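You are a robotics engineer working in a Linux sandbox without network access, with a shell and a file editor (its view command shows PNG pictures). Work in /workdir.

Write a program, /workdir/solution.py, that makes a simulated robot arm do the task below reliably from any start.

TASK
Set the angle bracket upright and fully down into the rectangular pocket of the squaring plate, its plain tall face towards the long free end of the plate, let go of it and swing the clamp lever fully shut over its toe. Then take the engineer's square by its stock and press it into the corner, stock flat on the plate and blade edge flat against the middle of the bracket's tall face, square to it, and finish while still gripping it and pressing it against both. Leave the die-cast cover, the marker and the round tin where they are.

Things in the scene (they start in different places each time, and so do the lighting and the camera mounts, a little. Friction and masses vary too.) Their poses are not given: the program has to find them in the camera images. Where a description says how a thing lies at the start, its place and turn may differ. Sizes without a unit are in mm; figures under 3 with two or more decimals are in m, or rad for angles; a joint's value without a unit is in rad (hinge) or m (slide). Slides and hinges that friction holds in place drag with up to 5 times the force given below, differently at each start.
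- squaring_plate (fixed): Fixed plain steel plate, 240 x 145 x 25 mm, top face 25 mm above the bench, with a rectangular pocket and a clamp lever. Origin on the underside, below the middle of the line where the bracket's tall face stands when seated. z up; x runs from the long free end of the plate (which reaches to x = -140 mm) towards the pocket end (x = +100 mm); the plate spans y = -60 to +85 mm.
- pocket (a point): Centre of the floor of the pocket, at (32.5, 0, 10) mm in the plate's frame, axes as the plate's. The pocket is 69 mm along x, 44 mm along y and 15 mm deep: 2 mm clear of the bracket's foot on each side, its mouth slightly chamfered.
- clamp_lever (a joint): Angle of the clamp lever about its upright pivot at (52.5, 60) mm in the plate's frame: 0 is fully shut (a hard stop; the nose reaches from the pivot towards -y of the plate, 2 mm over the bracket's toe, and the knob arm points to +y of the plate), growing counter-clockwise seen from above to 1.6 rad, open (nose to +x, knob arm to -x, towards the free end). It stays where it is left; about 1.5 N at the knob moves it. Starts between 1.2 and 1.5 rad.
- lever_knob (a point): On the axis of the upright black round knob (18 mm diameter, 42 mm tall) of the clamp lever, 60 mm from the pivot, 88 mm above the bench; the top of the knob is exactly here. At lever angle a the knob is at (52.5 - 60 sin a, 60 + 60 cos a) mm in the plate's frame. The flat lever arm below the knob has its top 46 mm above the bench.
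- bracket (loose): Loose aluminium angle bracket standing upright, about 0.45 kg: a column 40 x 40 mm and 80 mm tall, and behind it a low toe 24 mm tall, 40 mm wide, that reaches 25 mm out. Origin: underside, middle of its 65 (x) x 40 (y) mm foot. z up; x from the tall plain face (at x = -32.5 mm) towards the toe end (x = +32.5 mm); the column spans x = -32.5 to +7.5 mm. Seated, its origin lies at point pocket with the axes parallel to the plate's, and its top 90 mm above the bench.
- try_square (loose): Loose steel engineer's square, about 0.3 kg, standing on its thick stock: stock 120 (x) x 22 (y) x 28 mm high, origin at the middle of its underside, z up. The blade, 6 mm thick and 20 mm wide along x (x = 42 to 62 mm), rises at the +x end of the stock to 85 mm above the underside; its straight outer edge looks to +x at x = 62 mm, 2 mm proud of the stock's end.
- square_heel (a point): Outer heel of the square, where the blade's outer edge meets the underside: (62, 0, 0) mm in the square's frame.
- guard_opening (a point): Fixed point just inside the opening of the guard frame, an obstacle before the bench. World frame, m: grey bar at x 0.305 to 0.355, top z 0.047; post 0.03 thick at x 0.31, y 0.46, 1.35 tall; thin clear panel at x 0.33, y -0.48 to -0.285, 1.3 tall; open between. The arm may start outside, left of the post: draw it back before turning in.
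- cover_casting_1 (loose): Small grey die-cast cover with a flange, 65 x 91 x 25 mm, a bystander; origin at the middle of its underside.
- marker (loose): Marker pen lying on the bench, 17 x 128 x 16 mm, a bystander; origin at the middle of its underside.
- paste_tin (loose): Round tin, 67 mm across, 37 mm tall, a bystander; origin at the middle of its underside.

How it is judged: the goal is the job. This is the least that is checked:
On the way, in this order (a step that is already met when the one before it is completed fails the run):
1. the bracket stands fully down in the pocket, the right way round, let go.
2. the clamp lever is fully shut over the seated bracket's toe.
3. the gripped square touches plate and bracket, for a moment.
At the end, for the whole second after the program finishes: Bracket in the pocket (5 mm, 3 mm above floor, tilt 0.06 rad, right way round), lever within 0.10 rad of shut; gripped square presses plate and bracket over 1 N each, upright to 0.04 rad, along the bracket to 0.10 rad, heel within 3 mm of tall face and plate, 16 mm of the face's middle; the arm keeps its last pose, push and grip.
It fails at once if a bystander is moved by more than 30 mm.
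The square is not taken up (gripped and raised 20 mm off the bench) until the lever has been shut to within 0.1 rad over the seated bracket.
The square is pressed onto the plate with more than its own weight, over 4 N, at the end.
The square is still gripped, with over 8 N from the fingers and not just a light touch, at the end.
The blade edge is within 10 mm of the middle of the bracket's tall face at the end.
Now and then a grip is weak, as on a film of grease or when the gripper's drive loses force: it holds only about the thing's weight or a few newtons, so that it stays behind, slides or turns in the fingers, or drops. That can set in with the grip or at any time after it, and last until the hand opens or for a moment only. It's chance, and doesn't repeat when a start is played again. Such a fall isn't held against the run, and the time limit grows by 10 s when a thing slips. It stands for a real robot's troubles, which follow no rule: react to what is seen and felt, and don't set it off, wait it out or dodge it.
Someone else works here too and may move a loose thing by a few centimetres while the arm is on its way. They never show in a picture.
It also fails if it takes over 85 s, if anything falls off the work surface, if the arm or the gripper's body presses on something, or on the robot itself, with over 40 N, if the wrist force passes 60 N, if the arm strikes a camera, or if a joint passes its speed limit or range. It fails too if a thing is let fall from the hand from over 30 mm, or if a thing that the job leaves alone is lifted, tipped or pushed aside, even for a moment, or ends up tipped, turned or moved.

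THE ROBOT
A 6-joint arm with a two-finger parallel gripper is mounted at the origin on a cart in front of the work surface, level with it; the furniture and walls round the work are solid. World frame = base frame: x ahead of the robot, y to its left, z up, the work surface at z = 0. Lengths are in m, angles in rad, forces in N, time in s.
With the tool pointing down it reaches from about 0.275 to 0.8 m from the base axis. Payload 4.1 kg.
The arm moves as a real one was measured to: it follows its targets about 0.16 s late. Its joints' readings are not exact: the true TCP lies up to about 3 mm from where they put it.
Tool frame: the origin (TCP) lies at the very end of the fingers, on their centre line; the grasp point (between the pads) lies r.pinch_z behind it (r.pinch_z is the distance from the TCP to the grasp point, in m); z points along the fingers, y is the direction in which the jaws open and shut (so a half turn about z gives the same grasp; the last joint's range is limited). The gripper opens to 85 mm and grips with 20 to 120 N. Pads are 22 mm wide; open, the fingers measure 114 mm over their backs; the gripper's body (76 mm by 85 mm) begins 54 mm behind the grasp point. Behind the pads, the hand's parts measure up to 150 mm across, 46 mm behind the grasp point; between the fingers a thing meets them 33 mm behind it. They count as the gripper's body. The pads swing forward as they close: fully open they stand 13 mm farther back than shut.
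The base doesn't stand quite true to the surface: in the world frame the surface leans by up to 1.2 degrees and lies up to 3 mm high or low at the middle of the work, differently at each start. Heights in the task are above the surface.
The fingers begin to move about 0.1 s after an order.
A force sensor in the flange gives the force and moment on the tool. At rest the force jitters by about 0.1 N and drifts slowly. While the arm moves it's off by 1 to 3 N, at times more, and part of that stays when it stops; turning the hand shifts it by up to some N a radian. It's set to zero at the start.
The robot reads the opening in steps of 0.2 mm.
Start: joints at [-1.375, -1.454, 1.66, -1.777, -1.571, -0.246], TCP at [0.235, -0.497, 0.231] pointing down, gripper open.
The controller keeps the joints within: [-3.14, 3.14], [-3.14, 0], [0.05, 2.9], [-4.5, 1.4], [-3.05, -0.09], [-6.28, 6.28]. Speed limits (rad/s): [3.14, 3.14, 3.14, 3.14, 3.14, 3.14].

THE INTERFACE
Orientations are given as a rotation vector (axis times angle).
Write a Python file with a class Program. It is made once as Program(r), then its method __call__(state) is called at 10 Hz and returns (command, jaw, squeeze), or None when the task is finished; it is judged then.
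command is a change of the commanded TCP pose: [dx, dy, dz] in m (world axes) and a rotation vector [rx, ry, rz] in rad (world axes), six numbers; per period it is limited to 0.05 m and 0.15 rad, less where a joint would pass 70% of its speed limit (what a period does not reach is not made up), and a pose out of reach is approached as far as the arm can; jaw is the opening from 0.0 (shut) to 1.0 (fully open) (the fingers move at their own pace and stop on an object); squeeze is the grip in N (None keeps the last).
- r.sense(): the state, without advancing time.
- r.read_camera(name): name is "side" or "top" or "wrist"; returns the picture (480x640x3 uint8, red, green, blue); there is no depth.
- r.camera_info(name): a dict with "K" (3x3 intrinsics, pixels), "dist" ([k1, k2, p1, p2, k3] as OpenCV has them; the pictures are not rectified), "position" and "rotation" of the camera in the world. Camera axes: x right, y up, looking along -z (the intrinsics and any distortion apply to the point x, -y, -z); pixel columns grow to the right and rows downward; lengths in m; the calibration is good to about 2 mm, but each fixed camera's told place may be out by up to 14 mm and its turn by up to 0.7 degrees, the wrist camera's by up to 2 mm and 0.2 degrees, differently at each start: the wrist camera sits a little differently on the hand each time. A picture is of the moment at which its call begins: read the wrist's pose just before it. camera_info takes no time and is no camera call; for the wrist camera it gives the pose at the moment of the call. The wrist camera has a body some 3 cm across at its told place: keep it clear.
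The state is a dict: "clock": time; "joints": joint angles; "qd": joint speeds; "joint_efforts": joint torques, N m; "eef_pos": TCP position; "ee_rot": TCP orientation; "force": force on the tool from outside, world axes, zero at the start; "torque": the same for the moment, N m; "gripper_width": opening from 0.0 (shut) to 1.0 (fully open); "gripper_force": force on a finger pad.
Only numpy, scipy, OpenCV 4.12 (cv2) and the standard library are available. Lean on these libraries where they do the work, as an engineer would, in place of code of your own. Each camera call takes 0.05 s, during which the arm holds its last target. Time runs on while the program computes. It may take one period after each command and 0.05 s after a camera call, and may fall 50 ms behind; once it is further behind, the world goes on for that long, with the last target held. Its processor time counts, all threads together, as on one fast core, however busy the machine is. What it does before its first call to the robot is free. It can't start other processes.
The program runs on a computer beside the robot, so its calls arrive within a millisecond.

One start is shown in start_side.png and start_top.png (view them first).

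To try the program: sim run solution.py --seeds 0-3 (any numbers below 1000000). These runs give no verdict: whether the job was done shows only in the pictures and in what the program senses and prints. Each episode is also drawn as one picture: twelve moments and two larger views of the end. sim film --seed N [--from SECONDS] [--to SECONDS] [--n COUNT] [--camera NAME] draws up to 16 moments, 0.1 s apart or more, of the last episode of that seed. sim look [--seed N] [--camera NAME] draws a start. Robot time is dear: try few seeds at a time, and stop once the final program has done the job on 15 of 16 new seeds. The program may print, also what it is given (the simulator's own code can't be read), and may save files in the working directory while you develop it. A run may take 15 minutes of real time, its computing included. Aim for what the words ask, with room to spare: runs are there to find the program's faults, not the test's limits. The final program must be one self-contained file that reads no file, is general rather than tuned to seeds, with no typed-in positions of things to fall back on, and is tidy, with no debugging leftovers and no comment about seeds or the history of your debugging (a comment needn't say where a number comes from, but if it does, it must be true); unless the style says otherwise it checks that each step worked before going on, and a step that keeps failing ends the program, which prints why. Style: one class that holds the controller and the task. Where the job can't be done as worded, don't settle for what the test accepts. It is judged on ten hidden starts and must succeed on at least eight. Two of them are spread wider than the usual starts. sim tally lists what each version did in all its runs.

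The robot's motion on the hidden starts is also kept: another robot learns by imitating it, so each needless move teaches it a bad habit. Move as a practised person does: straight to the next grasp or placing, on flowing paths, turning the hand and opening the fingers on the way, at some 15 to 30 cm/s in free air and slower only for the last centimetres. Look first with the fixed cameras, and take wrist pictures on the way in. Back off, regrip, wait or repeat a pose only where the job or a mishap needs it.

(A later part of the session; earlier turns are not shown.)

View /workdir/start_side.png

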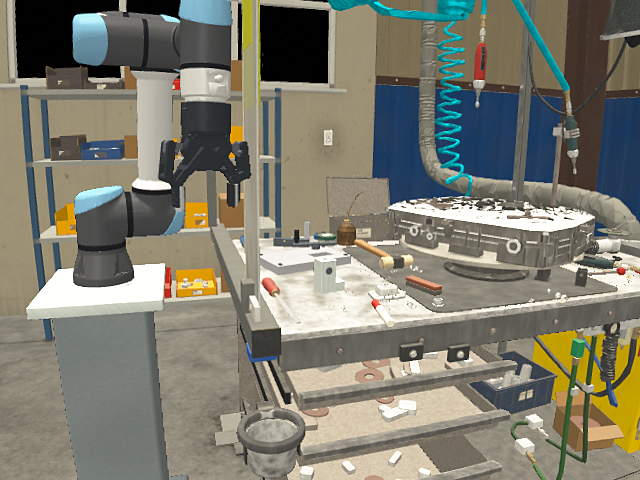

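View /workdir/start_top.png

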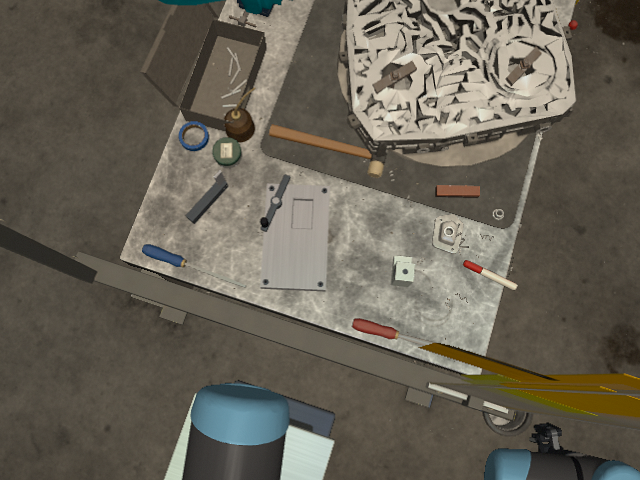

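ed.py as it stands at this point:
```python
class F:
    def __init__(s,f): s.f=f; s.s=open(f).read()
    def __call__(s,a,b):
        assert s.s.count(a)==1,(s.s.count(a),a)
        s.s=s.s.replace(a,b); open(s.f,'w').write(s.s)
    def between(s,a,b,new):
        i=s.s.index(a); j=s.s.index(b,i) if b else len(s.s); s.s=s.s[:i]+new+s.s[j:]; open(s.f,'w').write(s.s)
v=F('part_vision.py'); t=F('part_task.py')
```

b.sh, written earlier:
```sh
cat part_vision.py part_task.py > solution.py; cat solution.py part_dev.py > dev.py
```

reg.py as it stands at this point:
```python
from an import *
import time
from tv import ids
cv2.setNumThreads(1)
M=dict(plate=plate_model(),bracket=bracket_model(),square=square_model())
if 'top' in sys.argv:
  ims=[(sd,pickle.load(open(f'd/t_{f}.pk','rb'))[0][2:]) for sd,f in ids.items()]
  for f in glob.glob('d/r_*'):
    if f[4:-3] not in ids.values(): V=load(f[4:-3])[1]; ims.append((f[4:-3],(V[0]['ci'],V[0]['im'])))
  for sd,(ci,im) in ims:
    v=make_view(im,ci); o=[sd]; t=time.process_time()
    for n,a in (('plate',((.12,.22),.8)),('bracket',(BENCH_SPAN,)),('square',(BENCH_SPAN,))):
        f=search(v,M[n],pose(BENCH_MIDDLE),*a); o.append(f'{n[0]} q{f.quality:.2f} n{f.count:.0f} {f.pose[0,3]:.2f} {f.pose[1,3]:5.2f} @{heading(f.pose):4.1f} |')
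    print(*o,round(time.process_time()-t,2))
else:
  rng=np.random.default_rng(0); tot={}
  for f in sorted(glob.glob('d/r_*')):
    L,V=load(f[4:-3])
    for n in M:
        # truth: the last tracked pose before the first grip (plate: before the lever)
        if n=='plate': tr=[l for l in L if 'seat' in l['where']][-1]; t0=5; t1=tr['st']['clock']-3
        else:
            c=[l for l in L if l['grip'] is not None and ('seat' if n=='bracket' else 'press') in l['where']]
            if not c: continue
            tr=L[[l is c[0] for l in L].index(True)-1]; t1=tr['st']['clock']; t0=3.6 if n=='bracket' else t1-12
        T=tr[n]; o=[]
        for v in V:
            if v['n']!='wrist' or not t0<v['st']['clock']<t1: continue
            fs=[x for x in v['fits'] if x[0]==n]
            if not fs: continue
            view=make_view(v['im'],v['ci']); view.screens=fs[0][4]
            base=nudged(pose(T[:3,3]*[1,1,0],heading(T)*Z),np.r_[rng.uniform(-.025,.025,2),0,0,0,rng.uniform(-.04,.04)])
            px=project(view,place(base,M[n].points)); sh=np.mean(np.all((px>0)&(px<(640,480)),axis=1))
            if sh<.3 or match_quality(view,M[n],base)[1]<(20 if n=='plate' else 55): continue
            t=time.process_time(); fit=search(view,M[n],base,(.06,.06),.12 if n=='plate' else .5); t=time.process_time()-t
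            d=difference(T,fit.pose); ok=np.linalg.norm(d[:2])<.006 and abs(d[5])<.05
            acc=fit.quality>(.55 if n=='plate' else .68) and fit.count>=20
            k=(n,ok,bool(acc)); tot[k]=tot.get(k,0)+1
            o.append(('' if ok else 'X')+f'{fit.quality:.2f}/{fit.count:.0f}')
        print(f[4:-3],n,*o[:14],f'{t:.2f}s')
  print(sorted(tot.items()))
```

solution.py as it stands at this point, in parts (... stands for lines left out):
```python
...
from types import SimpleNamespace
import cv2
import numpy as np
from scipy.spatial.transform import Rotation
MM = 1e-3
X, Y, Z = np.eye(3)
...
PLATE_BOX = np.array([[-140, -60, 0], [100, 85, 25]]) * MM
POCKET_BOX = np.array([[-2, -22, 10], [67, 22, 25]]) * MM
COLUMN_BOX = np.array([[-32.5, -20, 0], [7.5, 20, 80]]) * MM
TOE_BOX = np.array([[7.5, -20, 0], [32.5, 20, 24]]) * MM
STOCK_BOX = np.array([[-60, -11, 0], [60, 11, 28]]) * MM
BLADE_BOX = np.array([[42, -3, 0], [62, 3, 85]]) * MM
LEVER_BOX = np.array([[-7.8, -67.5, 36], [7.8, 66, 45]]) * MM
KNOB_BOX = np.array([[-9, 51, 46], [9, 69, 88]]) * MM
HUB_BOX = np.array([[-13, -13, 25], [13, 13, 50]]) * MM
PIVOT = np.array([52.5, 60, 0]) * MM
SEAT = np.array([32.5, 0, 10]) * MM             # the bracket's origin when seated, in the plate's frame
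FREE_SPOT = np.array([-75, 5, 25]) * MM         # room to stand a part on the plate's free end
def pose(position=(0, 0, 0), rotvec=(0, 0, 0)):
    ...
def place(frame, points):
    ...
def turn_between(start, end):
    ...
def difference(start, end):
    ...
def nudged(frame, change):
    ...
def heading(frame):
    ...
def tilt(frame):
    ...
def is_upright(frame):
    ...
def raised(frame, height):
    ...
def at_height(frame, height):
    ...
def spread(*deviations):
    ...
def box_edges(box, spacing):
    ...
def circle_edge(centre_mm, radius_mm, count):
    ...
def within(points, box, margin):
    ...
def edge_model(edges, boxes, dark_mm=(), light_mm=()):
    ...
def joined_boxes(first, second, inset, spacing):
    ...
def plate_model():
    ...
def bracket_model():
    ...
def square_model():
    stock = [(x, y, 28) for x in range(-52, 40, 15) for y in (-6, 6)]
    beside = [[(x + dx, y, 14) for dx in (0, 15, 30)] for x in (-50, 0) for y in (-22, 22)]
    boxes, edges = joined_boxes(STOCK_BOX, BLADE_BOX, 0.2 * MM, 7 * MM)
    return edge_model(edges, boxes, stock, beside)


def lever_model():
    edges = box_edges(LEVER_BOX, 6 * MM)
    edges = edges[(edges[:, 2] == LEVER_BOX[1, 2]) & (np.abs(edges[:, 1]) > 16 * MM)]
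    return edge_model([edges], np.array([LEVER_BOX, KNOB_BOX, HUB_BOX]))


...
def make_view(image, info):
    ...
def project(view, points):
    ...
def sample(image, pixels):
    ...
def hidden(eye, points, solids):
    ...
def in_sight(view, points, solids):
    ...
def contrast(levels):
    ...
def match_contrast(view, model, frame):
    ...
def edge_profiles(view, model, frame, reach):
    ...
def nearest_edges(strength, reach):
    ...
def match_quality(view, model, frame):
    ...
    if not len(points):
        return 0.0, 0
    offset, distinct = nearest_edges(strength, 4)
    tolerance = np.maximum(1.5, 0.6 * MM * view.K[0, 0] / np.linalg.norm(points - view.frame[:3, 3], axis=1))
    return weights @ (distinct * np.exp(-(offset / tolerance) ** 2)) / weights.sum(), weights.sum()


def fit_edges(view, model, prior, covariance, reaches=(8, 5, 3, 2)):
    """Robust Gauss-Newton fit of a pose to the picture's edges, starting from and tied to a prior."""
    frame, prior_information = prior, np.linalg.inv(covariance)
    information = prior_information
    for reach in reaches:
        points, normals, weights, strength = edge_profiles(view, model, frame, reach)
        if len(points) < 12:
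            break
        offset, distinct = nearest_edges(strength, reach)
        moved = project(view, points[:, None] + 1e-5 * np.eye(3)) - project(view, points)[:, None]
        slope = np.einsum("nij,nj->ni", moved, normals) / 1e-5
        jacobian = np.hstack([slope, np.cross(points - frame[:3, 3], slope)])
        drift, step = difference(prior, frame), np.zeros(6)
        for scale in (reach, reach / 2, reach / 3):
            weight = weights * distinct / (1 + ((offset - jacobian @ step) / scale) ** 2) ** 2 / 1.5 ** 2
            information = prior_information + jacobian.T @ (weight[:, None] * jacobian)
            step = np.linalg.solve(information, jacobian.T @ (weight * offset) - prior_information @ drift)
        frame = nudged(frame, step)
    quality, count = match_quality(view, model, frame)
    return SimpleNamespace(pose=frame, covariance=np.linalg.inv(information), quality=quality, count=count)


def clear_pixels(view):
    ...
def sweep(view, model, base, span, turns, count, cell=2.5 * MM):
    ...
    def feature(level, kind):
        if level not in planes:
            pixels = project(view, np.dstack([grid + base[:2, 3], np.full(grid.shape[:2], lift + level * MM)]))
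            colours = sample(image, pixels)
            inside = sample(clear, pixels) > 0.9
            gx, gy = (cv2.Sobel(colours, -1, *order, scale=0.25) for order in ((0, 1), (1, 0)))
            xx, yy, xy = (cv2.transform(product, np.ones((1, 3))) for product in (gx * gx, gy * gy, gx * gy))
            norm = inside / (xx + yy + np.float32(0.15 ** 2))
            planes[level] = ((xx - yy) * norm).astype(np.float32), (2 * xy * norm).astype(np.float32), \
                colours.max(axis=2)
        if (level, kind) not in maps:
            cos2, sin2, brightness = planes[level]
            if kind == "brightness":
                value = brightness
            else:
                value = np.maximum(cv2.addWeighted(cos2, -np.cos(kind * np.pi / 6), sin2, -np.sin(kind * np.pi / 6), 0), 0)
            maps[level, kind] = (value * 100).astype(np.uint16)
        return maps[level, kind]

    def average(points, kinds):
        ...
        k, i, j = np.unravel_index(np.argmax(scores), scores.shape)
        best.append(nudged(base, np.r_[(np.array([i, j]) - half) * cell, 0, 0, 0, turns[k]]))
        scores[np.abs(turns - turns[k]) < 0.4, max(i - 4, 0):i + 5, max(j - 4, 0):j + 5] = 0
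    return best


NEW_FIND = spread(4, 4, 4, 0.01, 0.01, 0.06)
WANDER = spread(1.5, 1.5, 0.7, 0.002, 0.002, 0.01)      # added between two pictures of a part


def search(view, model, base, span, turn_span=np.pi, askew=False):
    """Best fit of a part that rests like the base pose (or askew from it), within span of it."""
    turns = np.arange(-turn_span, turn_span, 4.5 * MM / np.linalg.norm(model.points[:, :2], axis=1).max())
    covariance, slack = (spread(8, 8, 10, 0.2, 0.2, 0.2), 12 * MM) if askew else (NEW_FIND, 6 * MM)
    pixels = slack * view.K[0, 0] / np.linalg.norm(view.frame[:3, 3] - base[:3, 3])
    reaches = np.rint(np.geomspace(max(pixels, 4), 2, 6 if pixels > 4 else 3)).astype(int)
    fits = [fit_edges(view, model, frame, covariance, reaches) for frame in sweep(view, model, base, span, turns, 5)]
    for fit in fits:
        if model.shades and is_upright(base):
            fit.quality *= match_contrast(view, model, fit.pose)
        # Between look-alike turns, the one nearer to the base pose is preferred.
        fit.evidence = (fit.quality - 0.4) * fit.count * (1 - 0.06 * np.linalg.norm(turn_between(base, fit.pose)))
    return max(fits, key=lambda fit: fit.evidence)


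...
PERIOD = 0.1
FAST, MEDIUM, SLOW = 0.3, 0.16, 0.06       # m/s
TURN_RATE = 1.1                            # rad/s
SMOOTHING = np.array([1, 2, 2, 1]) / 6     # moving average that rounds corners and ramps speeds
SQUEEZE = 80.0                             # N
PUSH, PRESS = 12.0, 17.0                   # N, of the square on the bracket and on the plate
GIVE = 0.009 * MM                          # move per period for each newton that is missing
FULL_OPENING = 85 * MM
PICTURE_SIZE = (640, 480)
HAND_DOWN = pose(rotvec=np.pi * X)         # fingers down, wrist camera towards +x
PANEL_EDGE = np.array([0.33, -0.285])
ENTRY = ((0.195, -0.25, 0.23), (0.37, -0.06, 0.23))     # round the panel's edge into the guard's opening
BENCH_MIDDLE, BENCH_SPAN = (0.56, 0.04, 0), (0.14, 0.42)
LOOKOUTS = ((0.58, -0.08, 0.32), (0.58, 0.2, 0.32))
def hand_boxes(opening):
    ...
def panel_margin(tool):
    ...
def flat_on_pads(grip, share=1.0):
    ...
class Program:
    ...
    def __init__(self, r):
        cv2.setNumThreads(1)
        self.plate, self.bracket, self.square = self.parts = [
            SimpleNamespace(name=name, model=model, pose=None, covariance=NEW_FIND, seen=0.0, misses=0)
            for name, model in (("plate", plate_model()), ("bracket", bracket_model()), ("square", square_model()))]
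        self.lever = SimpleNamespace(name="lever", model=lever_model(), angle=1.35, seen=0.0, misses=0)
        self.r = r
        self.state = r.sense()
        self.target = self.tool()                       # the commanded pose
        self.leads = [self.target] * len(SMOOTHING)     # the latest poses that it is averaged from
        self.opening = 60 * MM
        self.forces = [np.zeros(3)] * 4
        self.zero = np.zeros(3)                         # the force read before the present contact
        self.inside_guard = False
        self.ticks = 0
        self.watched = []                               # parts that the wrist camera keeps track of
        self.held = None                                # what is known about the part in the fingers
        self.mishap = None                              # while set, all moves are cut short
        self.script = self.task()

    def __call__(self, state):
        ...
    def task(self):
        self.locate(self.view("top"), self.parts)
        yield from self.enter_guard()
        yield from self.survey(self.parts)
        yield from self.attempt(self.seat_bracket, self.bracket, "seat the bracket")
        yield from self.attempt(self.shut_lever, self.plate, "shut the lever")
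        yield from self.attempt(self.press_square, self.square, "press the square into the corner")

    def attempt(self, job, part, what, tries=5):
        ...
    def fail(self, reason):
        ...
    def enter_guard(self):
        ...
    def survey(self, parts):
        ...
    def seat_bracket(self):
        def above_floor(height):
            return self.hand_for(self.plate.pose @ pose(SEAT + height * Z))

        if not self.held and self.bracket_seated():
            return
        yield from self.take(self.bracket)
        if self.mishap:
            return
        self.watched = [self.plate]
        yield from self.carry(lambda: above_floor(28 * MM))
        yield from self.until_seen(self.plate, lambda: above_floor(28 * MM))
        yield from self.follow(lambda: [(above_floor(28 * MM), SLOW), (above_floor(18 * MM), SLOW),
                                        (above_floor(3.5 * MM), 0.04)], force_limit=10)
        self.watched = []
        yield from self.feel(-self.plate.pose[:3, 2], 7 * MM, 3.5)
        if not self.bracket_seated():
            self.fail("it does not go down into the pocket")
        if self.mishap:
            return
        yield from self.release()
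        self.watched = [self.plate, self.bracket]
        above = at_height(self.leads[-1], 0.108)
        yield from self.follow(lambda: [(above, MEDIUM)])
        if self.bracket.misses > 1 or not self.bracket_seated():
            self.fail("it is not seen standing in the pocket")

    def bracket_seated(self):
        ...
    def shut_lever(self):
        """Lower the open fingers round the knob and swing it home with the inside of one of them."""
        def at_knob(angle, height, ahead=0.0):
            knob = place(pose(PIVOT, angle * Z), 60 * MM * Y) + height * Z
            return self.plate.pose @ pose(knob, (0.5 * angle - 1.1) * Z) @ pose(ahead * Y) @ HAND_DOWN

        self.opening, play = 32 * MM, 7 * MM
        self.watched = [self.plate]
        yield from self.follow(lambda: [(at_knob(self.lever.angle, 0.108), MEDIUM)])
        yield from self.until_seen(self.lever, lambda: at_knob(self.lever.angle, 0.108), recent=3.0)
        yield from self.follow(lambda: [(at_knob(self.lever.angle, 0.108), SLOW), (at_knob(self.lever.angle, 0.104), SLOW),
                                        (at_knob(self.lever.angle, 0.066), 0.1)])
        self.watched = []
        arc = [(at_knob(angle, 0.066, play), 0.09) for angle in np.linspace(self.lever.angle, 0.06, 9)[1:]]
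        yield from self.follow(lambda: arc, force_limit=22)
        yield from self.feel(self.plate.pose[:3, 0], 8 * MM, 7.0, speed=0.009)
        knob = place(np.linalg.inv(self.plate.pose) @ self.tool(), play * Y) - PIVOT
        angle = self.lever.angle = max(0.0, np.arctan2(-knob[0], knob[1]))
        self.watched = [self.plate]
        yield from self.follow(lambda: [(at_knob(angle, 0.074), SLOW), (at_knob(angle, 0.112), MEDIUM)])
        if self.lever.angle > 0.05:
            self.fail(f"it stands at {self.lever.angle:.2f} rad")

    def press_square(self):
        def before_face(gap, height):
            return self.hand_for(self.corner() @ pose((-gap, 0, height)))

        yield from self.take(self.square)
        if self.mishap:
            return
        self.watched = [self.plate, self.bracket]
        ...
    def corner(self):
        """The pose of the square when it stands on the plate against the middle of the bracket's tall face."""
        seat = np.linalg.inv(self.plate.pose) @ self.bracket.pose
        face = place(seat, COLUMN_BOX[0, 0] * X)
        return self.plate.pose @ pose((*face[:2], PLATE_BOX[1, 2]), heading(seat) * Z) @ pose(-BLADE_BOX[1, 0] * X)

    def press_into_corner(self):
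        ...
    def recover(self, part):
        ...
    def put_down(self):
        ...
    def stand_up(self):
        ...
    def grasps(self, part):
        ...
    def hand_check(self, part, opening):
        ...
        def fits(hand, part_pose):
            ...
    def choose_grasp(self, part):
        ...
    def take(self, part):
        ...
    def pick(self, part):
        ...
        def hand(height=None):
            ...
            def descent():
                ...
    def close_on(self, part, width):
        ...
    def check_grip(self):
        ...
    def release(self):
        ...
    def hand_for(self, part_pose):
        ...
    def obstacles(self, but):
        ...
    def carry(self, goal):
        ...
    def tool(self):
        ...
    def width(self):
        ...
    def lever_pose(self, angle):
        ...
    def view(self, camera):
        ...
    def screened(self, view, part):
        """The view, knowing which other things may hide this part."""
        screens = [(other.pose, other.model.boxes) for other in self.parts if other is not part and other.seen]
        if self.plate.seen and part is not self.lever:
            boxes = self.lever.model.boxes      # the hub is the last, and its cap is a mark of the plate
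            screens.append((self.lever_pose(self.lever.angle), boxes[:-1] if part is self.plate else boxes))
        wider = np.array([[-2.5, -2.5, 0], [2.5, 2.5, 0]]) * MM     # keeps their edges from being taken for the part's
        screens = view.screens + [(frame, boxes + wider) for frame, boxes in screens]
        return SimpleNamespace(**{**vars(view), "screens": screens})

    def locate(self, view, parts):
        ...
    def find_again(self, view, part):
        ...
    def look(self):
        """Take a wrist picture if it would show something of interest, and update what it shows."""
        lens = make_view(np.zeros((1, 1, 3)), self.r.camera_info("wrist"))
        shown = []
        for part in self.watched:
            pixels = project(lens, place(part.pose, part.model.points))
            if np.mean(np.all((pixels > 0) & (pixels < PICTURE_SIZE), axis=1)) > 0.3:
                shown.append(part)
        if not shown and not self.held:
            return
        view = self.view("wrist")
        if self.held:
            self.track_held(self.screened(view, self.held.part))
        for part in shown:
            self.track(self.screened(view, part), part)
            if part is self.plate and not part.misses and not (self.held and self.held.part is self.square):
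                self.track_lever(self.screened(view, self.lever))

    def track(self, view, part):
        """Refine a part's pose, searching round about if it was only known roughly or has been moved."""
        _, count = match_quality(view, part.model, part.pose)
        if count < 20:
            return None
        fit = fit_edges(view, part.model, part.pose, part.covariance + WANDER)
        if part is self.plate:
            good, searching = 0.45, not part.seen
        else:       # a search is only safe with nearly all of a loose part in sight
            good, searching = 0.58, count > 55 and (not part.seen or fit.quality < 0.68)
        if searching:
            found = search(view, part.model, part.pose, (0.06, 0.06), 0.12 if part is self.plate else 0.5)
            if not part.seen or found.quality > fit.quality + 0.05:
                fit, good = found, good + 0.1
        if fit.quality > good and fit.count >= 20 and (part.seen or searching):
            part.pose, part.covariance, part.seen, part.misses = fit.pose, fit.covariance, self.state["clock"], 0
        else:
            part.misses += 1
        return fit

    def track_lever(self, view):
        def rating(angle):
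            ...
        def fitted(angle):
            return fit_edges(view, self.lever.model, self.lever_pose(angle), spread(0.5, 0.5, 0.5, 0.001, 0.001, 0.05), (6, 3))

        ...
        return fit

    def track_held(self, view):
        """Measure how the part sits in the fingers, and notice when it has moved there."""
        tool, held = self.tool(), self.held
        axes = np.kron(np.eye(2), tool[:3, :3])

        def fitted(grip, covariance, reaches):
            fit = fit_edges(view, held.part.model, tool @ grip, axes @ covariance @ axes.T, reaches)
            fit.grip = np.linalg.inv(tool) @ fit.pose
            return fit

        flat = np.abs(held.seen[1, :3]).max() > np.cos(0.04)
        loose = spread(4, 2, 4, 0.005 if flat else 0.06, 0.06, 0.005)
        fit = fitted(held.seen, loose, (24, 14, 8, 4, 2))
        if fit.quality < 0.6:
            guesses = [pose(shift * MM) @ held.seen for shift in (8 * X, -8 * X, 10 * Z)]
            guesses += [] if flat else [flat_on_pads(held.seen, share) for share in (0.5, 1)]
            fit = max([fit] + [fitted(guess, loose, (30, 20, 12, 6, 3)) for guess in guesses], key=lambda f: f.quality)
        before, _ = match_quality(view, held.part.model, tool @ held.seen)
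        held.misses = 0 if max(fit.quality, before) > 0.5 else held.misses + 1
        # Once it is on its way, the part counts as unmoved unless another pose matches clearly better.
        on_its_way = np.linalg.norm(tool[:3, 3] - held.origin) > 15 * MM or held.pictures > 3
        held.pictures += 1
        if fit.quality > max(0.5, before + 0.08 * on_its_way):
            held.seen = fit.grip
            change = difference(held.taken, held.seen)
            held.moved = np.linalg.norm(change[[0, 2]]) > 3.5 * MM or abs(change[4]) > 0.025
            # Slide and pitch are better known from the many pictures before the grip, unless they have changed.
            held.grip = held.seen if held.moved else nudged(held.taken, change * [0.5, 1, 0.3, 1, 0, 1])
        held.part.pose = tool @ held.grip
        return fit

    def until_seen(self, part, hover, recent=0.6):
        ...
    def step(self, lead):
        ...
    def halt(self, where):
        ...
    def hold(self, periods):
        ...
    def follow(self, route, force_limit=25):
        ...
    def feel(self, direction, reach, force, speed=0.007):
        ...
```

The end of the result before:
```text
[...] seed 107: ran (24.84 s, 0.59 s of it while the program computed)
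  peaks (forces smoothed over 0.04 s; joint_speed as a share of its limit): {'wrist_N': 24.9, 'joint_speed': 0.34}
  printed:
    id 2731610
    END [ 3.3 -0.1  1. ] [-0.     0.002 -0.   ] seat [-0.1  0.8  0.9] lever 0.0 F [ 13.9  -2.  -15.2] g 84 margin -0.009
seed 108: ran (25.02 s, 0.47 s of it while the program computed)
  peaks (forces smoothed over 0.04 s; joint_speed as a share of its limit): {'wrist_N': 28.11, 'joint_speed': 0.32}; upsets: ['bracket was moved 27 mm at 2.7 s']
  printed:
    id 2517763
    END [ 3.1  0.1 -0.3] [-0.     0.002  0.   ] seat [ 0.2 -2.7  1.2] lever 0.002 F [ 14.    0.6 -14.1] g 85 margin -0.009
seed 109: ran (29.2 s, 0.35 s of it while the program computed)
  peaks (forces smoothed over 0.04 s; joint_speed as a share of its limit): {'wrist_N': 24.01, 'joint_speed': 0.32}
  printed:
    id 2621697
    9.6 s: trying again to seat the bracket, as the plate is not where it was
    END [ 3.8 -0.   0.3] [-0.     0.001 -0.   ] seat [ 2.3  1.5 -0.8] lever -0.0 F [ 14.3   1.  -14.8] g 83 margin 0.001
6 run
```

```bash
cd /workdir; python3 an.py fits 2621697 5 30 | grep -v -e held -e lever -e square; python3 an.py pics 2621697 7 11 6; cp m.png m1.png; python3 an.py fits 2774747 2 8; python3 an.py pics 2774747 3 6 6; cp m.png m2.png;  python3 an.py fits 2630510 13 30 | grep -v -e held -e lever -e square; python3 an.py pics 2630510 19.5 22 6
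```

View /workdir/m1.png

View /workdir/m2.png

View /workdir/m.png

```text
5.20 bracket       q0.93 n43.63414239028343 [ 528.3 -319.9    5.7   -0.6   -0.6  -21.9]
8.35 plate         q0.13 n78.77080015446133 [597.1 -27.1   0.5   0.0   0.1  -3.5]
8.60 plate         q0.16 n78.36666694929984 [596.9 -28.8   0.4   0.0   0.0  -2.0]
8.85 plate         q0.18 n70.16004775608125 [597.0 -10.5  -0.6  -0.0  -0.0  -0.4]
9.10 plate         q0.17 n70.1458471666181 [597.1 -10.8  -0.7   0.0  -0.0  -0.3]
9.35 plate         q0.16 n70.08900261011351 [597.1 -11.6  -0.7   0.1   0.0  -0.2]
9.60 plate         q0.16 n69.06772066274881 [596.9 -12.5  -0.2   0.0  -0.0  -0.4]
10.35 plate         q0.88 n20.380272440499912 [583.3  52.6   0.7  -0.0  -0.1  -0.6]
10.60 plate         q0.86 n33.2319010703509 [583.5  52.5   0.2  -0.1  -0.1  -0.6]
10.85 plate         q0.87 n27.083602149502028 [583.4  52.4   0.2  -0.1  -0.1  -0.6]
11.10 plate         q0.86 n27.094334803617063 [583.3  52.4   0.2  -0.2  -0.2  -0.6]
11.35 plate         q0.85 n26.92119254202311 [583.3  52.4   0.3  -0.2  -0.2  -0.6]
13.00 plate         q0.85 n25.948176469339522 [583.2  52.4   0.3  -0.2  -0.2  -0.6]
13.00 bracket       q0.88 n43.60997910709041 [615.6  53.2   9.9  -0.2  -0.2  -1.2]
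13.25 plate         q0.85 n26.956868248458846 [583.1  52.4   0.3  -0.2  -0.2  -0.6]
13.25 bracket       q0.89 n44.67084367112637 [615.6  53.1   9.7  -0.3  -0.2  -1.4]
13.50 plate         q0.87 n28.04255258031757 [583.0  52.4   0.4  -0.3  -0.3  -0.6]
13.75 plate         q0.88 n30.833198531467993 [582.9  52.1  -0.0  -0.2  -0.4  -0.6]
14.00 plate         q0.79 n44.20092927377901 [582.5  51.6  -0.1  -0.3  -0.4  -0.6]
14.25 plate         q0.81 n59.05233327778197 [582.2  51.1  -0.1  -0.4  -0.3  -0.6]
14.50 plate         q0.85 n56.44243070199007 [582.1  50.7   0.1  -0.6  -0.2  -0.6]
14.75 plate         q0.86 n46.86438081430923 [581.9  50.3   0.2  -0.7  -0.2  -0.7]
15.00 plate         q0.83 n40.32799471175887 [581.9  50.0   0.3  -0.8  -0.2  -0.7]
15.25 plate         q0.87 n34.83732114066729 [582.0  49.9   0.3  -0.8  -0.1  -0.7]
17.70 plate         q0.87 n35.34209542347572 [580.8  51.8   0.4  -0.9  -0.1  -0.6]
17.95 plate         q0.89 n30.75234062859851 [580.8  51.8   0.4  -0.9  -0.1  -0.7]
23.35 plate         q0.44 n28.747774475637286 [580.8  48.8  -0.2  -0.9  -0.2  -0.6]
23.60 plate         q0.35 n27.91413571043908 [580.8  49.6   1.2  -0.9  -0.1  -0.6]
23.85 plate         q0.30 n30.45903707204297 [580.9  49.5   1.1  -0.9  -0.1  -0.6]
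3.11 bracket       q0.56 n72.53937693492685 [ 490.8 -239.6   -0.5   -0.1    0.4  -17.0]
3.36 bracket       q0.52 n73.69475988565836 [ 492.4 -238.7    0.2    0.0    0.2  -17.3]
3.61 bracket       q0.52 n51.81623294419113 [ 494.1 -237.2   -0.8   -0.0    0.2  -17.1]
3.86 bracket       q0.14 n48.83314912750701 [ 490.0 -260.4   -0.0   -0.0    0.1  -15.8]
4.11 bracket       q0.17 n50.87014007264512 [ 489.2 -260.6    0.2   -0.0    0.1  -15.6]
4.36 bracket       q0.21 n54.86329918499031 [ 488.6 -259.4   -2.6   -0.1    0.3  -13.7]
4.61 bracket       q0.20 n48.833701703758805 [ 489.0 -259.7   -1.4   -0.0    0.2  -13.6]
4.86 bracket       q0.19 n48.831926770427195 [ 489.4 -260.0   -0.5   -0.0    0.1  -13.2]
5.11 bracket       q0.20 n48.832495905020025 [ 489.1 -259.9   -1.0    0.0    0.1  -13.3]
5.36 bracket       q0.20 n48.8323397651895 [ 489.0 -259.9   -1.1   -0.0    0.1  -13.5]
5.61 bracket       q0.18 n48.831901303184 [ 489.1 -260.0   -0.7   -0.0    0.1  -13.6]
5.86 bracket       q0.19 n48.855921851989805 [ 488.9 -259.9   -0.1   -0.0    0.1  -15.0]
6.11 bracket       q0.21 n48.83002240471227 [ 489.0 -259.8   -0.2   -0.0    0.1  -14.5]
14.51 plate         q0.75 n40.47249686891708 [547.6   1.5  -4.5   0.1  -0.2  -9.1]
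14.76 plate         q0.74 n40.70921454284345 [547.5   1.7  -4.3   0.2  -0.2  -9.1]
15.01 plate         q0.78 n37.02228552701279 [547.5   1.7  -4.3   0.2  -0.2  -9.1]
20.76 bracket       q0.93 n20.546321437515314 [581.6  -7.3   6.1   0.3  -0.0  -8.7]
21.26 plate         q0.18 n36.586396736274665 [548.5  -0.5  -4.8   0.2  -0.3  -8.6]
21.51 plate         q0.27 n29.40966075370455 [550.1   1.3  -4.0   0.2  -0.2  -8.9]
21.76 plate         q0.10 n34.18546699700859 [547.9   1.7  -4.4   0.2  -0.2  -9.1]
22.01 plate         q0.07 n41.627971067307236 [548.2   1.5  -4.4   0.2  -0.2  -9.1]
```

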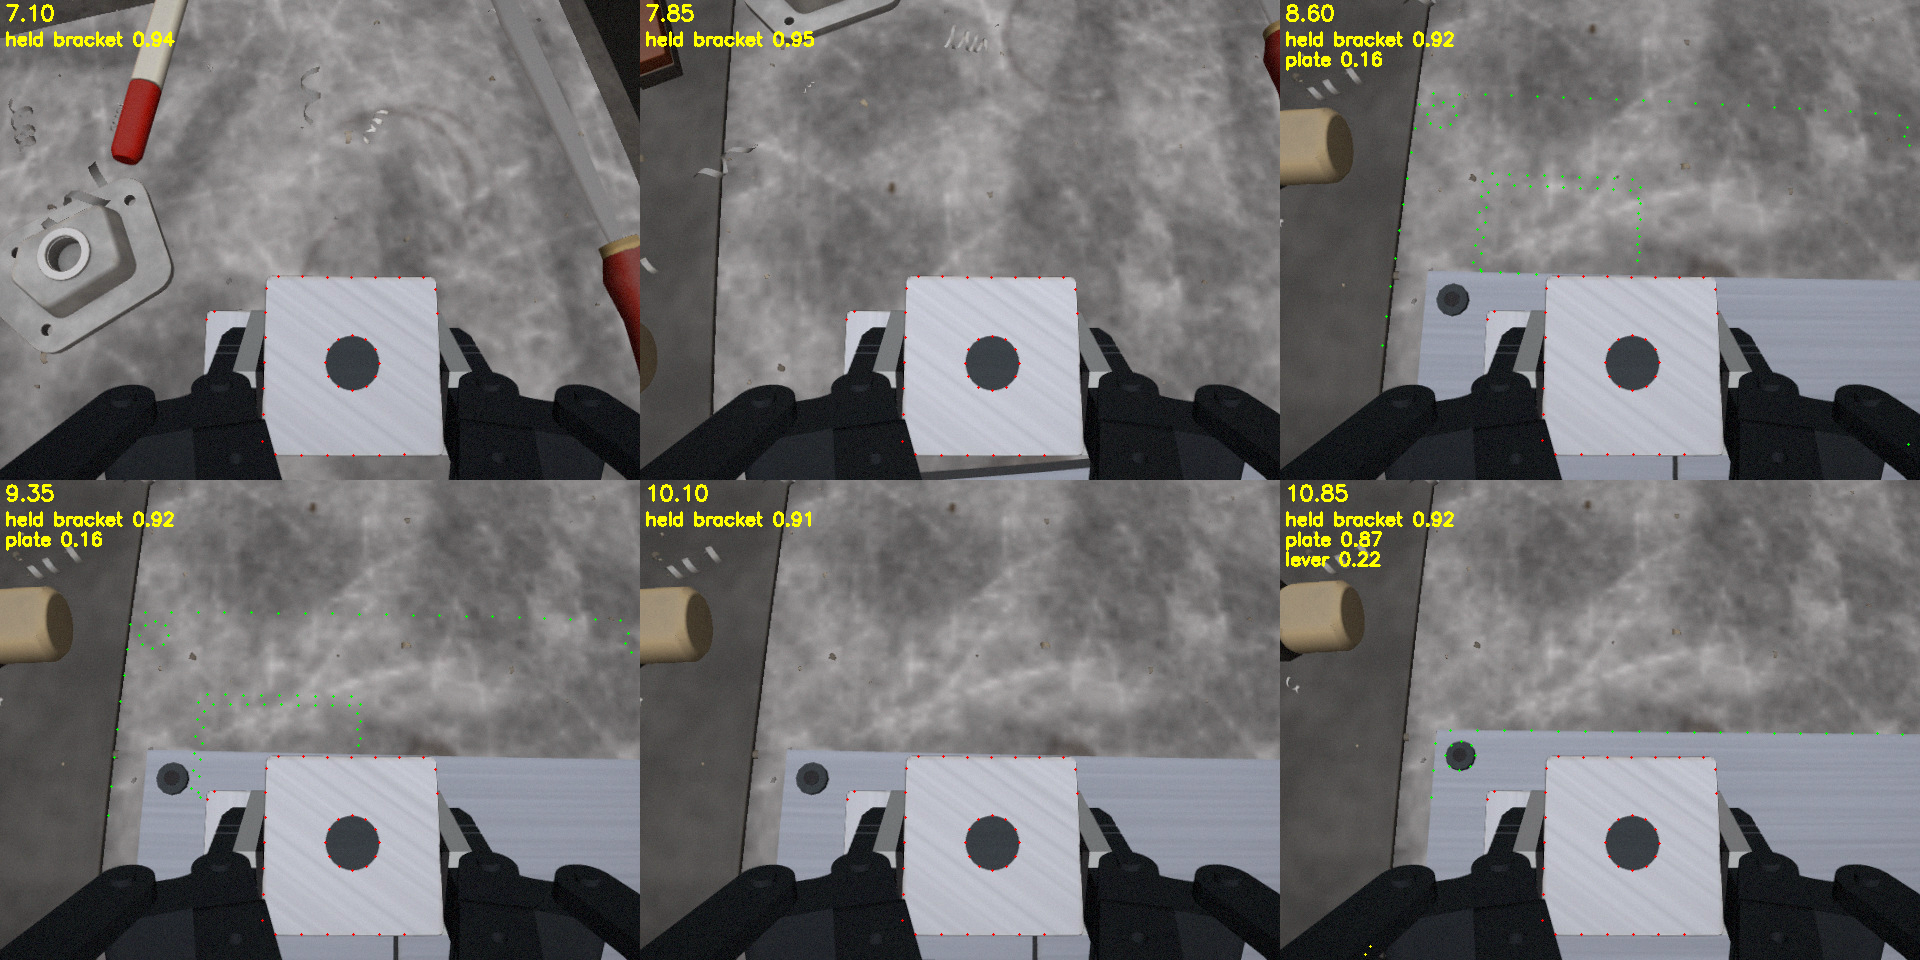

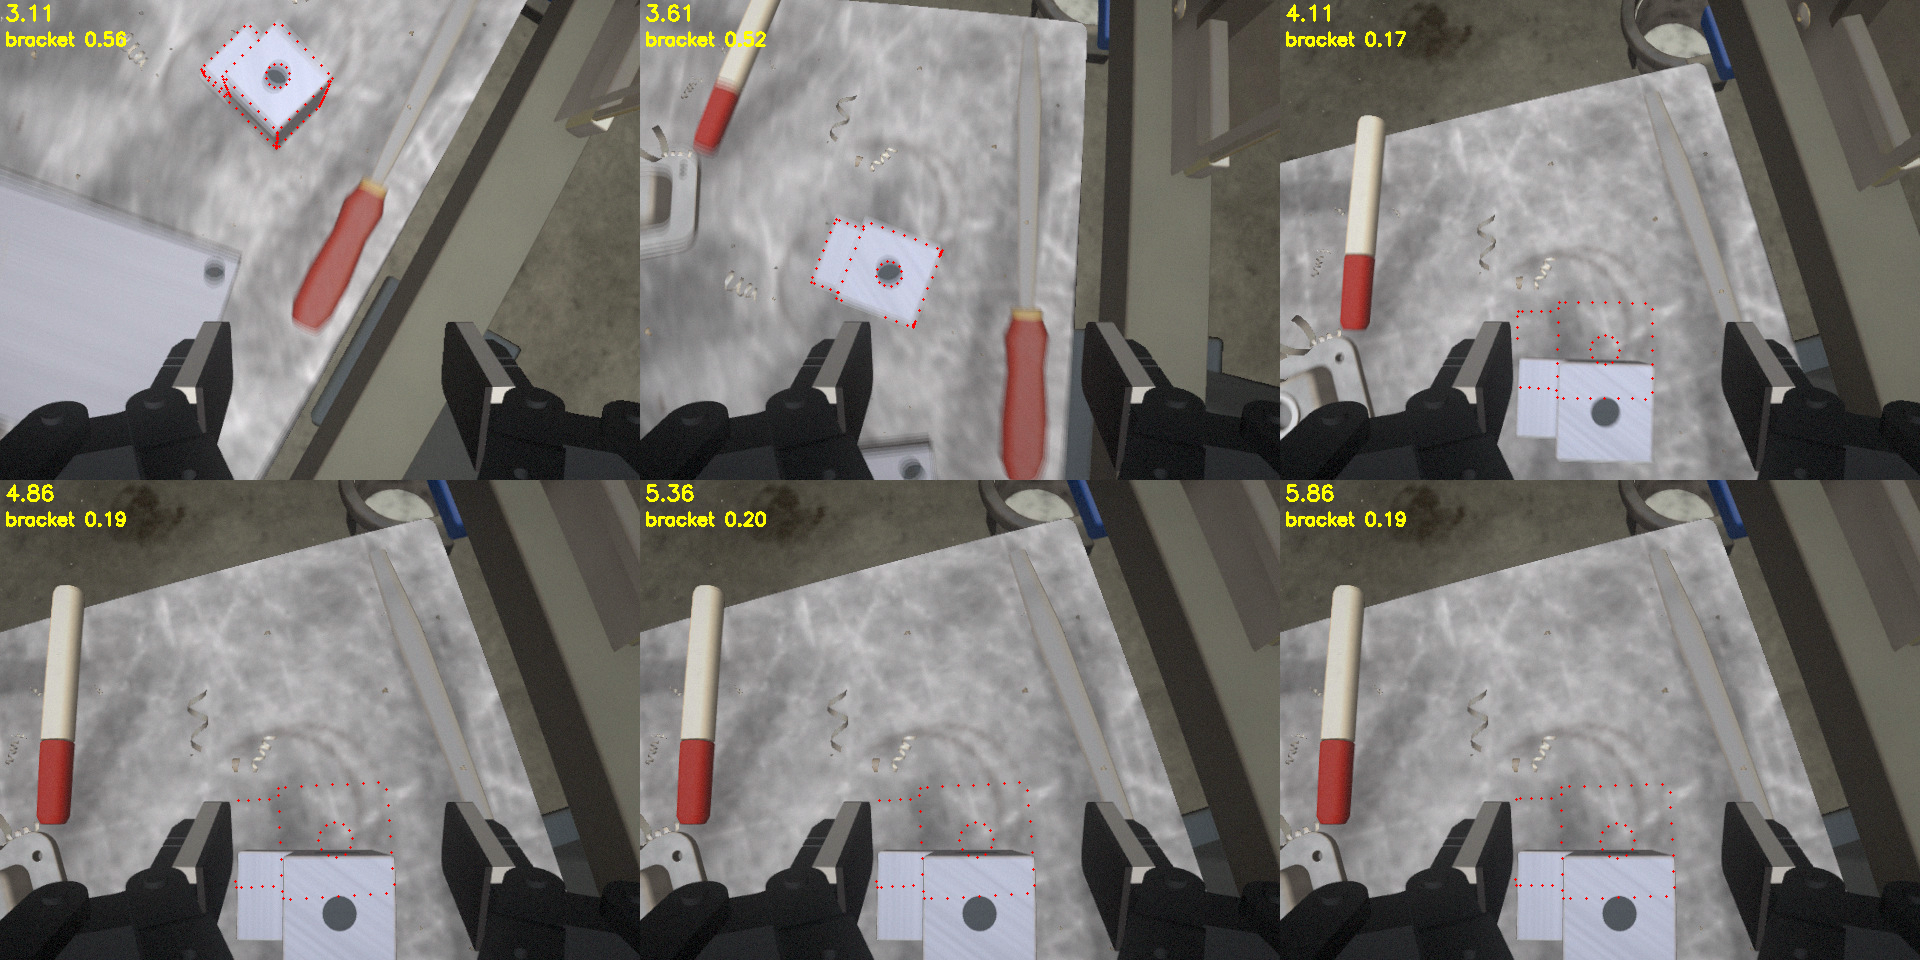

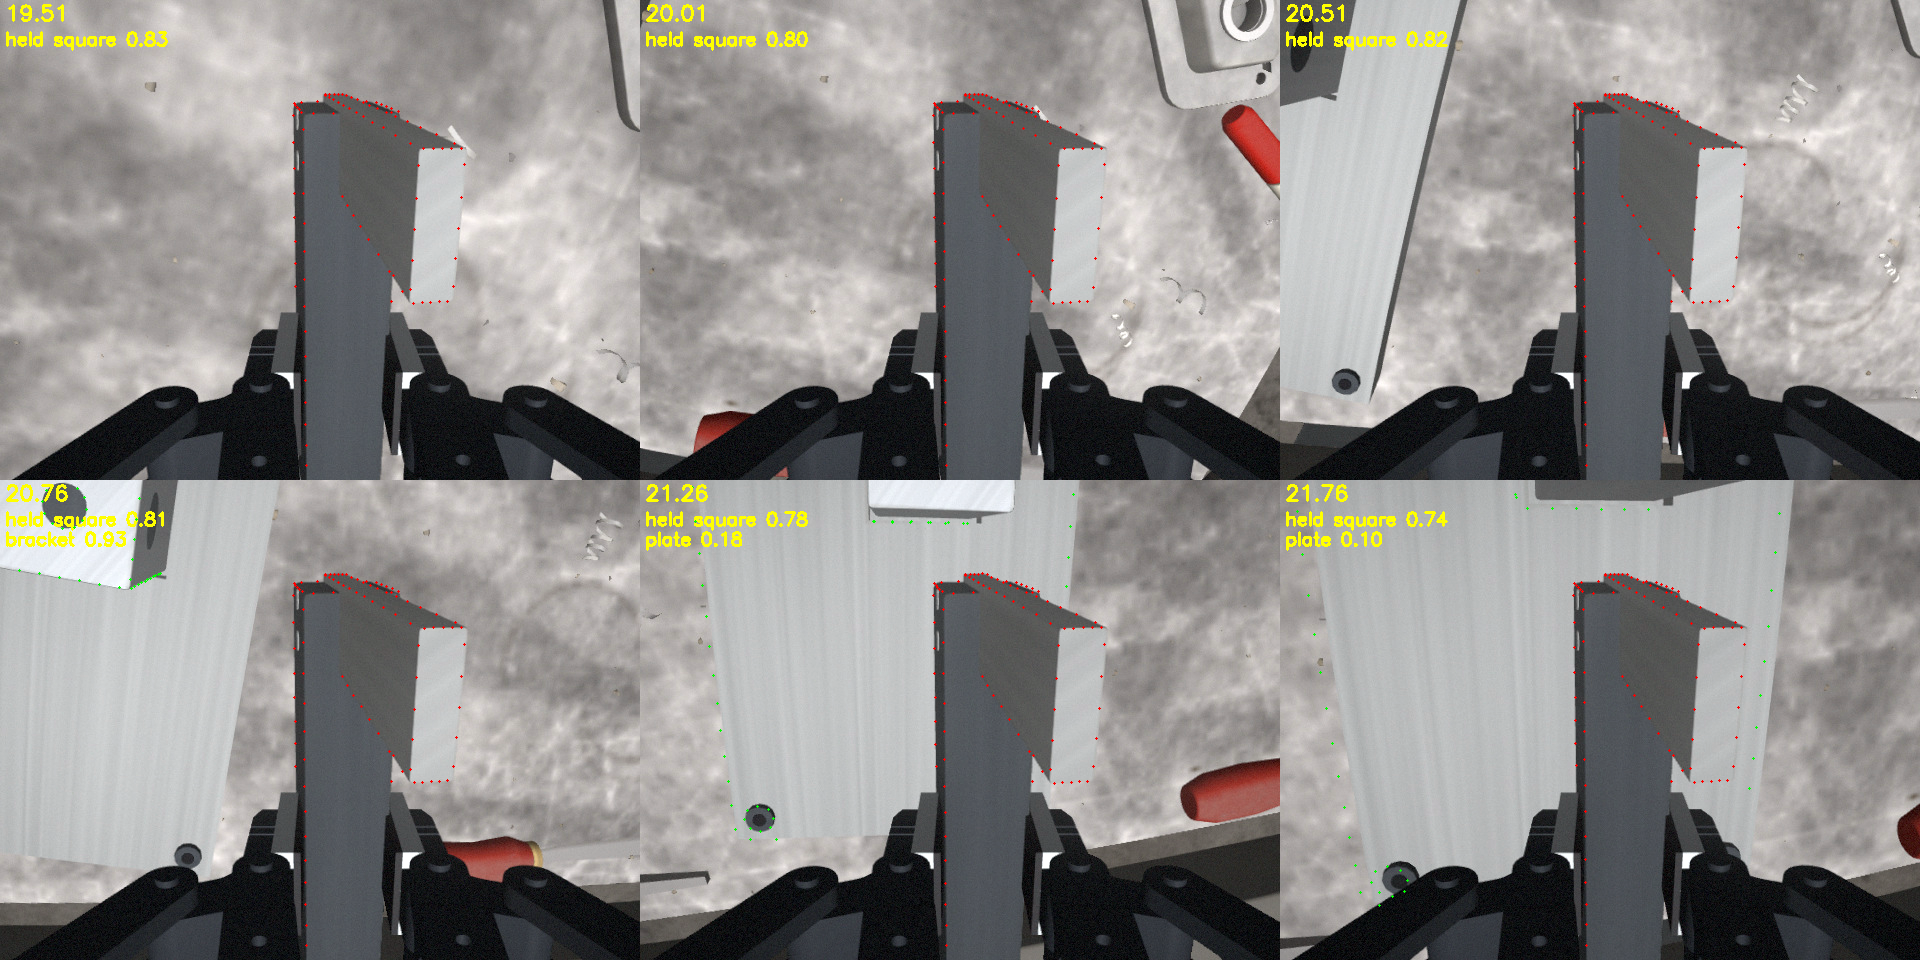

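```bash
cd /workdir; python3 - <<'E'
from ed import *
v('''            planes[level] = ((xx - yy) * norm).astype(np.float32), (2 * xy * norm).astype(np.float32), \\
                colours.max(axis=2)
''','''            planes[level] = (xx - yy) * norm, 2 * xy * norm, colours.max(axis=2), np.float32(0.25) * ~inside
''')
v("cos2, sin2, brightness = planes[level]","cos2, sin2, brightness, unseen = planes[level]")
v("                value = np.maximum(cv2.addWeighted(cos2, -np.cos(kind * np.pi / 6), sin2, -np.sin(kind * np.pi / 6), 0), 0)",
"                angle = kind * np.pi / 6        # twice the edge's direction\n                value = np.maximum(cv2.addWeighted(cos2, -np.cos(angle), sin2, -np.sin(angle), 0), unseen)")
v("def lever_model():",'''def with_seated(plate, bracket, seat):
    """One model of the plate and the bracket that stands in it at the given pose."""
    points = place(seat, bracket.points)
    edges = np.hstack([points, bracket.tangents @ seat[:3, :3].T])[points[:, 2] > PLATE_BOX[1, 2]]
    return edge_model([np.hstack([plate.points, plate.tangents]), edges],
                      np.vstack([plate.boxes, bracket.boxes + seat[:3, 3]]))


def lever_model():''')
v("def fit_edges(view, model, prior, covariance, reaches=(8, 5, 3, 2)):\n",'def fit_edges(view, model, prior, covariance, slack):\n')
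v('''starting from and tied to a prior."""
''','''from a prior that is off by up to slack."""
    pixels = slack * view.K[0, 0] / np.linalg.norm(place(prior, model.points) - view.frame[:3, 3], axis=1).mean()
    reaches = np.rint(np.geomspace(max(pixels, 4), 2, 3 + min(int(pixels / 4), 3))).astype(int)
''')
t('''    pixels = slack * view.K[0, 0] / np.linalg.norm(view.frame[:3, 3] - base[:3, 3])
    reaches = np.rint(np.geomspace(max(pixels, 4), 2, 6 if pixels > 4 else 3)).astype(int)
''','')
t("covariance, reaches) for frame","covariance, slack) for frame")
t("0.001, 0.001, 0.05), (6, 3))","0.001, 0.001, 0.05), 2.5 * MM)")
t('''        def fitted(grip, covariance, reaches):
            fit = fit_edges(view, held.part.model, tool @ grip, axes @ covariance @ axes.T, reaches)
            fit.grip = np.linalg.inv(tool) @ fit.pose
            return fit

        flat = np.abs(held.seen[1, :3]).max() > np.cos(0.04)
        loose = spread(4, 2, 4, 0.005 if flat else 0.06, 0.06, 0.005)
        fit = fitted(held.seen, loose, (24, 14, 8, 4, 2))
''','''        flat = np.abs(held.seen[1, :3]).max() > np.cos(0.04)
        covariance = axes @ spread(4, 2, 4, 0.005 if flat else 0.06, 0.06, 0.005) @ axes.T

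        def fitted(grip):
            return fit_edges(view, held.part.model, tool @ grip, covariance, 6 * MM)

        fit = fitted(held.seen)
''')
t("self.held\n        axes = np.kron(np.eye(2), tool[:3, :3])\n\n","self.held\n        axes = np.kron(np.eye(2), tool[:3, :3])\n")
t("[fitted(guess, loose, (30, 20, 12, 6, 3)) for guess in guesses], key=lambda f: f.quality)","[fitted(guess) for guess in guesses], key=lambda fit: fit.quality)")
t("held.seen = fit.grip","held.seen = np.linalg.inv(tool) @ fit.pose")
t.between("        shown = []\n","        view = self.view(\"wrist\")\n        if self.held",'''        spots = [project(lens, place(part.pose, part.model.points)) for part in self.watched]
        if not self.held and all(np.all((pixels > 0) & (pixels < PICTURE_SIZE), axis=1).mean() < 0.25 for pixels in spots):
            return
''')
t("        for part in shown:","        for part in self.watched:")
t("part.covariance + WANDER)\n","part.covariance + WANDER, 5 * MM)\n")
t("            good, searching = 0.58, count > 55 and (not part.seen or fit.quality < 0.68)\n",
"            in_full_sight = count > 40 and in_sight(view, place(part.pose, part.model.points), []).mean() > 0.75\n            good, searching = 0.58, in_full_sight and (not part.seen or fit.quality < 0.68)\n")
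t('''        yield from self.attempt(self.shut_lever''','''        self.seat = np.linalg.inv(self.plate.pose) @ self.bracket.pose
        self.plate.model = with_seated(self.plate.model, self.bracket.model, self.seat)
        yield from self.attempt(self.shut_lever''')
t("        self.r = r\n","        self.seat = None                                # the seated bracket's pose in the plate's frame\n        self.r = r\n")
t('''        self.watched = [self.plate, self.bracket]
        if np.linalg''','''        self.watched = [self.plate]
        if np.linalg''')
t('''        seat = np.linalg.inv(self.plate.pose) @ self.bracket.pose
        face = place(seat, COLUMN_BOX[0, 0] * X)
        return self.plate.pose @ pose((*face[:2], PLATE_BOX[1, 2]), heading(seat) * Z) @ pose(-BLADE_BOX[1, 0] * X)
''','''        face = pose((*place(self.seat, COLUMN_BOX[0, 0] * X)[:2], PLATE_BOX[1, 2]), heading(self.seat) * Z)
        return self.plate.pose @ face @ pose(-BLADE_BOX[1, 0] * X)
''')
t('''        screens = [(other.pose, other.model.boxes) for other in self.parts if other is not part and other.seen]
''','''        others = self.parts if self.seat is None else (self.plate, self.square)
        screens = [(other.pose, other.model.boxes) for other in others if other is not part and other.seen]
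''')
t('''            part.pose, part.covariance, part.seen, part.misses = fit.pose, fit.covariance, self.state["clock"], 0
        else:''','''            part.pose, part.covariance, part.seen, part.misses = fit.pose, fit.covariance, self.state["clock"], 0
            if self.seat is not None:
                self.bracket.pose = self.plate.pose @ self.seat
        else:''')
t("WANDER = spread(1.5, 1.5, 0.7,","WANDER = spread(2, 2, 0.7,")
r=F('reg.py'); r("if sh<.3 or match_quality(view,M[n],base)[1]<(20 if n=='plate' else 55): continue","if match_quality(view,M[n],base)[1]<(20 if n=='plate' else 40) or (n!='plate' and in_sight(view,place(base,M[n].points),[]).mean()<.75): continue")
r("t1=tr['st']['clock']-3","t1=tr['st']['clock']-2")
a=F('an.py'); a('n{c}"','n{c:.0f}"')
E
sh b.sh; export OMP_NUM_THREADS=1; python3 reg.py top > o1 & python3 reg.py | grep -e X -e '^\[' -e plate; wait; awk '{print $3,$11,$19}' o1 | tr '\n' ';'
```

```text
2402265 plate 0.68/49 0.70/64 0.72/87 0.72/66 0.72/60 0.70/59 0.09s
2402265 square 0.86/69 X0.37/79 0.83/85 0.84/68 0.83/68 0.84/66 0.91/58 0.93/51 0.07s
2407000 plate 0.80/75 0.83/104 0.84/94 0.78/70 0.79/62 0.78/58 0.08s
2407000 square 0.87/77 0.91/73 0.88/85 0.87/68 0.88/68 0.86/66 0.94/56 X0.45/47 0.69/51 0.09s
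2517763 plate 0.87/49 0.81/53 0.83/57 0.09s
2517763 square X0.31/68 0.91/71 0.70/84 0.84/70 0.83/68 0.78/67 0.82/59 0.81/54 0.65/52 0.07s
2621697 plate 0.88/20 0.86/20 0.86/20 0.86/20 0.87/20 0.87/27 0.85/27 0.09s
2621697 square 0.87/76 0.77/84 0.85/70 0.84/68 0.76/83 0.89/66 0.86/56 X0.45/47 0.08s
2630510 plate 0.88/47 0.77/61 0.74/79 0.76/74 0.67/69 0.67/60 0.66/58 0.07s
2630510 square 0.73/78 0.80/71 0.85/79 0.86/80 0.87/80 0.87/79 0.87/77 0.85/75 0.83/67 X0.34/42 0.08s
2660678 plate 0.72/55 0.77/61 0.77/58 0.09s
2660678 square X0.45/53 0.88/74 0.86/78 0.85/73 0.83/69 0.83/71 0.84/77 0.85/81 0.08s
2680513 plate 0.75/91 0.79/91 0.72/69 0.76/64 0.75/59 0.10s
2680513 square 0.85/81 0.90/69 0.79/84 0.85/84 0.83/69 0.86/68 0.94/61 X0.30/30 X0.01/5 0.07s
2683675 plate 0.84/100 0.83/96 0.82/71 0.81/65 0.77/62 0.76/61 0.07s
2731610 plate 0.86/38 0.80/54 0.83/69 0.84/66 0.09s
2731610 square 0.87/71 X0.53/71 0.89/69 0.88/68 0.86/67 0.94/61 0.63/54 X0.41/38 0.07s
2765182 plate 0.69/92 0.81/84 0.82/62 0.82/60 0.07s
2765182 square 0.57/77 X0.49/72 0.85/84 0.87/69 0.88/68 0.88/67 0.85/58 0.75/55 X0.35/30 0.07s
2774747 plate 0.59/33 0.74/27 0.65/27 0.07s
2774747 square X0.46/78 0.83/78 0.82/69 0.83/67 0.80/66 0.93/58 0.93/54 0.07s
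2780625 plate 0.88/71 0.83/71 0.82/69 0.78/53 0.07s
2916192 plate 0.71/75 0.84/83 0.07s
2916192 square X0.08/37 0.89/72 0.86/70 0.86/68 0.87/69 0.88/67 X0.41/57 X0.45/52 X0.34/41 0.08s
2970599 plate 0.57/28 0.70/48 0.83/49 0.81/47 0.06s
2987040 plate 0.88/79 0.89/82 0.90/79 0.86/67 0.87/61 0.09s
3004849 plate 0.89/79 0.78/79 0.79/74 0.78/62 0.08s
3004849 square 0.91/84 0.89/70 0.90/68 0.88/68 0.88/66 0.94/58 X0.38/1 0.06s
3009765 plate 0.75/39 0.72/42 0.80/42 0.74/38 0.09s
3074582 plate 0.75/80 0.77/85 0.71/77 0.73/67 0.71/62 0.08s
3074582 square 0.81/83 0.83/81 0.84/70 0.82/66 0.81/67 X0.42/67 X0.41/44 0.74/69 0.73/67 0.07s
3105201 plate 0.81/71 0.80/88 0.81/86 0.77/66 0.76/60 0.08s
3171297 plate 0.63/108 0.70/84 0.65/67 0.66/63 0.65/59 0.10s
3171297 square 0.61/50 0.78/81 0.83/79 0.86/81 0.89/69 0.88/70 0.89/67 0.87/84 X0.52/60 0.88/68 X0.44/59 0.10s
[(('bracket', np.True_, False), 1), (('bracket', np.True_, True), 117), (('plate', np.True_, True), 92), (('square', np.False_, False), 22), (('square', np.True_, False), 9), (('square', np.True_, True), 139)]
q0.70 q0.93 n83;q0.70 q0.92 n83;q0.67 n73 n83;q0.75 n72 n83;q0.74 n75 n83;q0.68 n74 0.54;q0.73 q0.89 q0.93;q0.72 n74 0.60;q0.73 n74 n84;q0.73 n74 0.49;q0.78 n74 0.57;q0.75 n72 n82;q0.74 n73 n82;q0.74 q0.88 n85;q0.74 n73 n82;q0.67 n74 n80;q0.71 n74 n83;q0.74 n73 n83;q0.72 n73 n83;q0.38 n82 n83;q0.72 q0.90 q0.91;q0.70 n75 n82;q0.68 n74 n83;q0.61 q0.86 n82;q0.78 q0.84 n82;q0.68 n72 0.52;q0.66 n76 0.53;q0.69 n74 0.55;q0.69 q0.83 q0.90;q0.68 q0.81 n83;q0.74 n74 n81;q0.75 n74 n84;q0.62 q0.84 n82;q0.69 q0.88 q0.87;q0.71 q0.86 q0.82;q0.60 q0.86 n80;
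```

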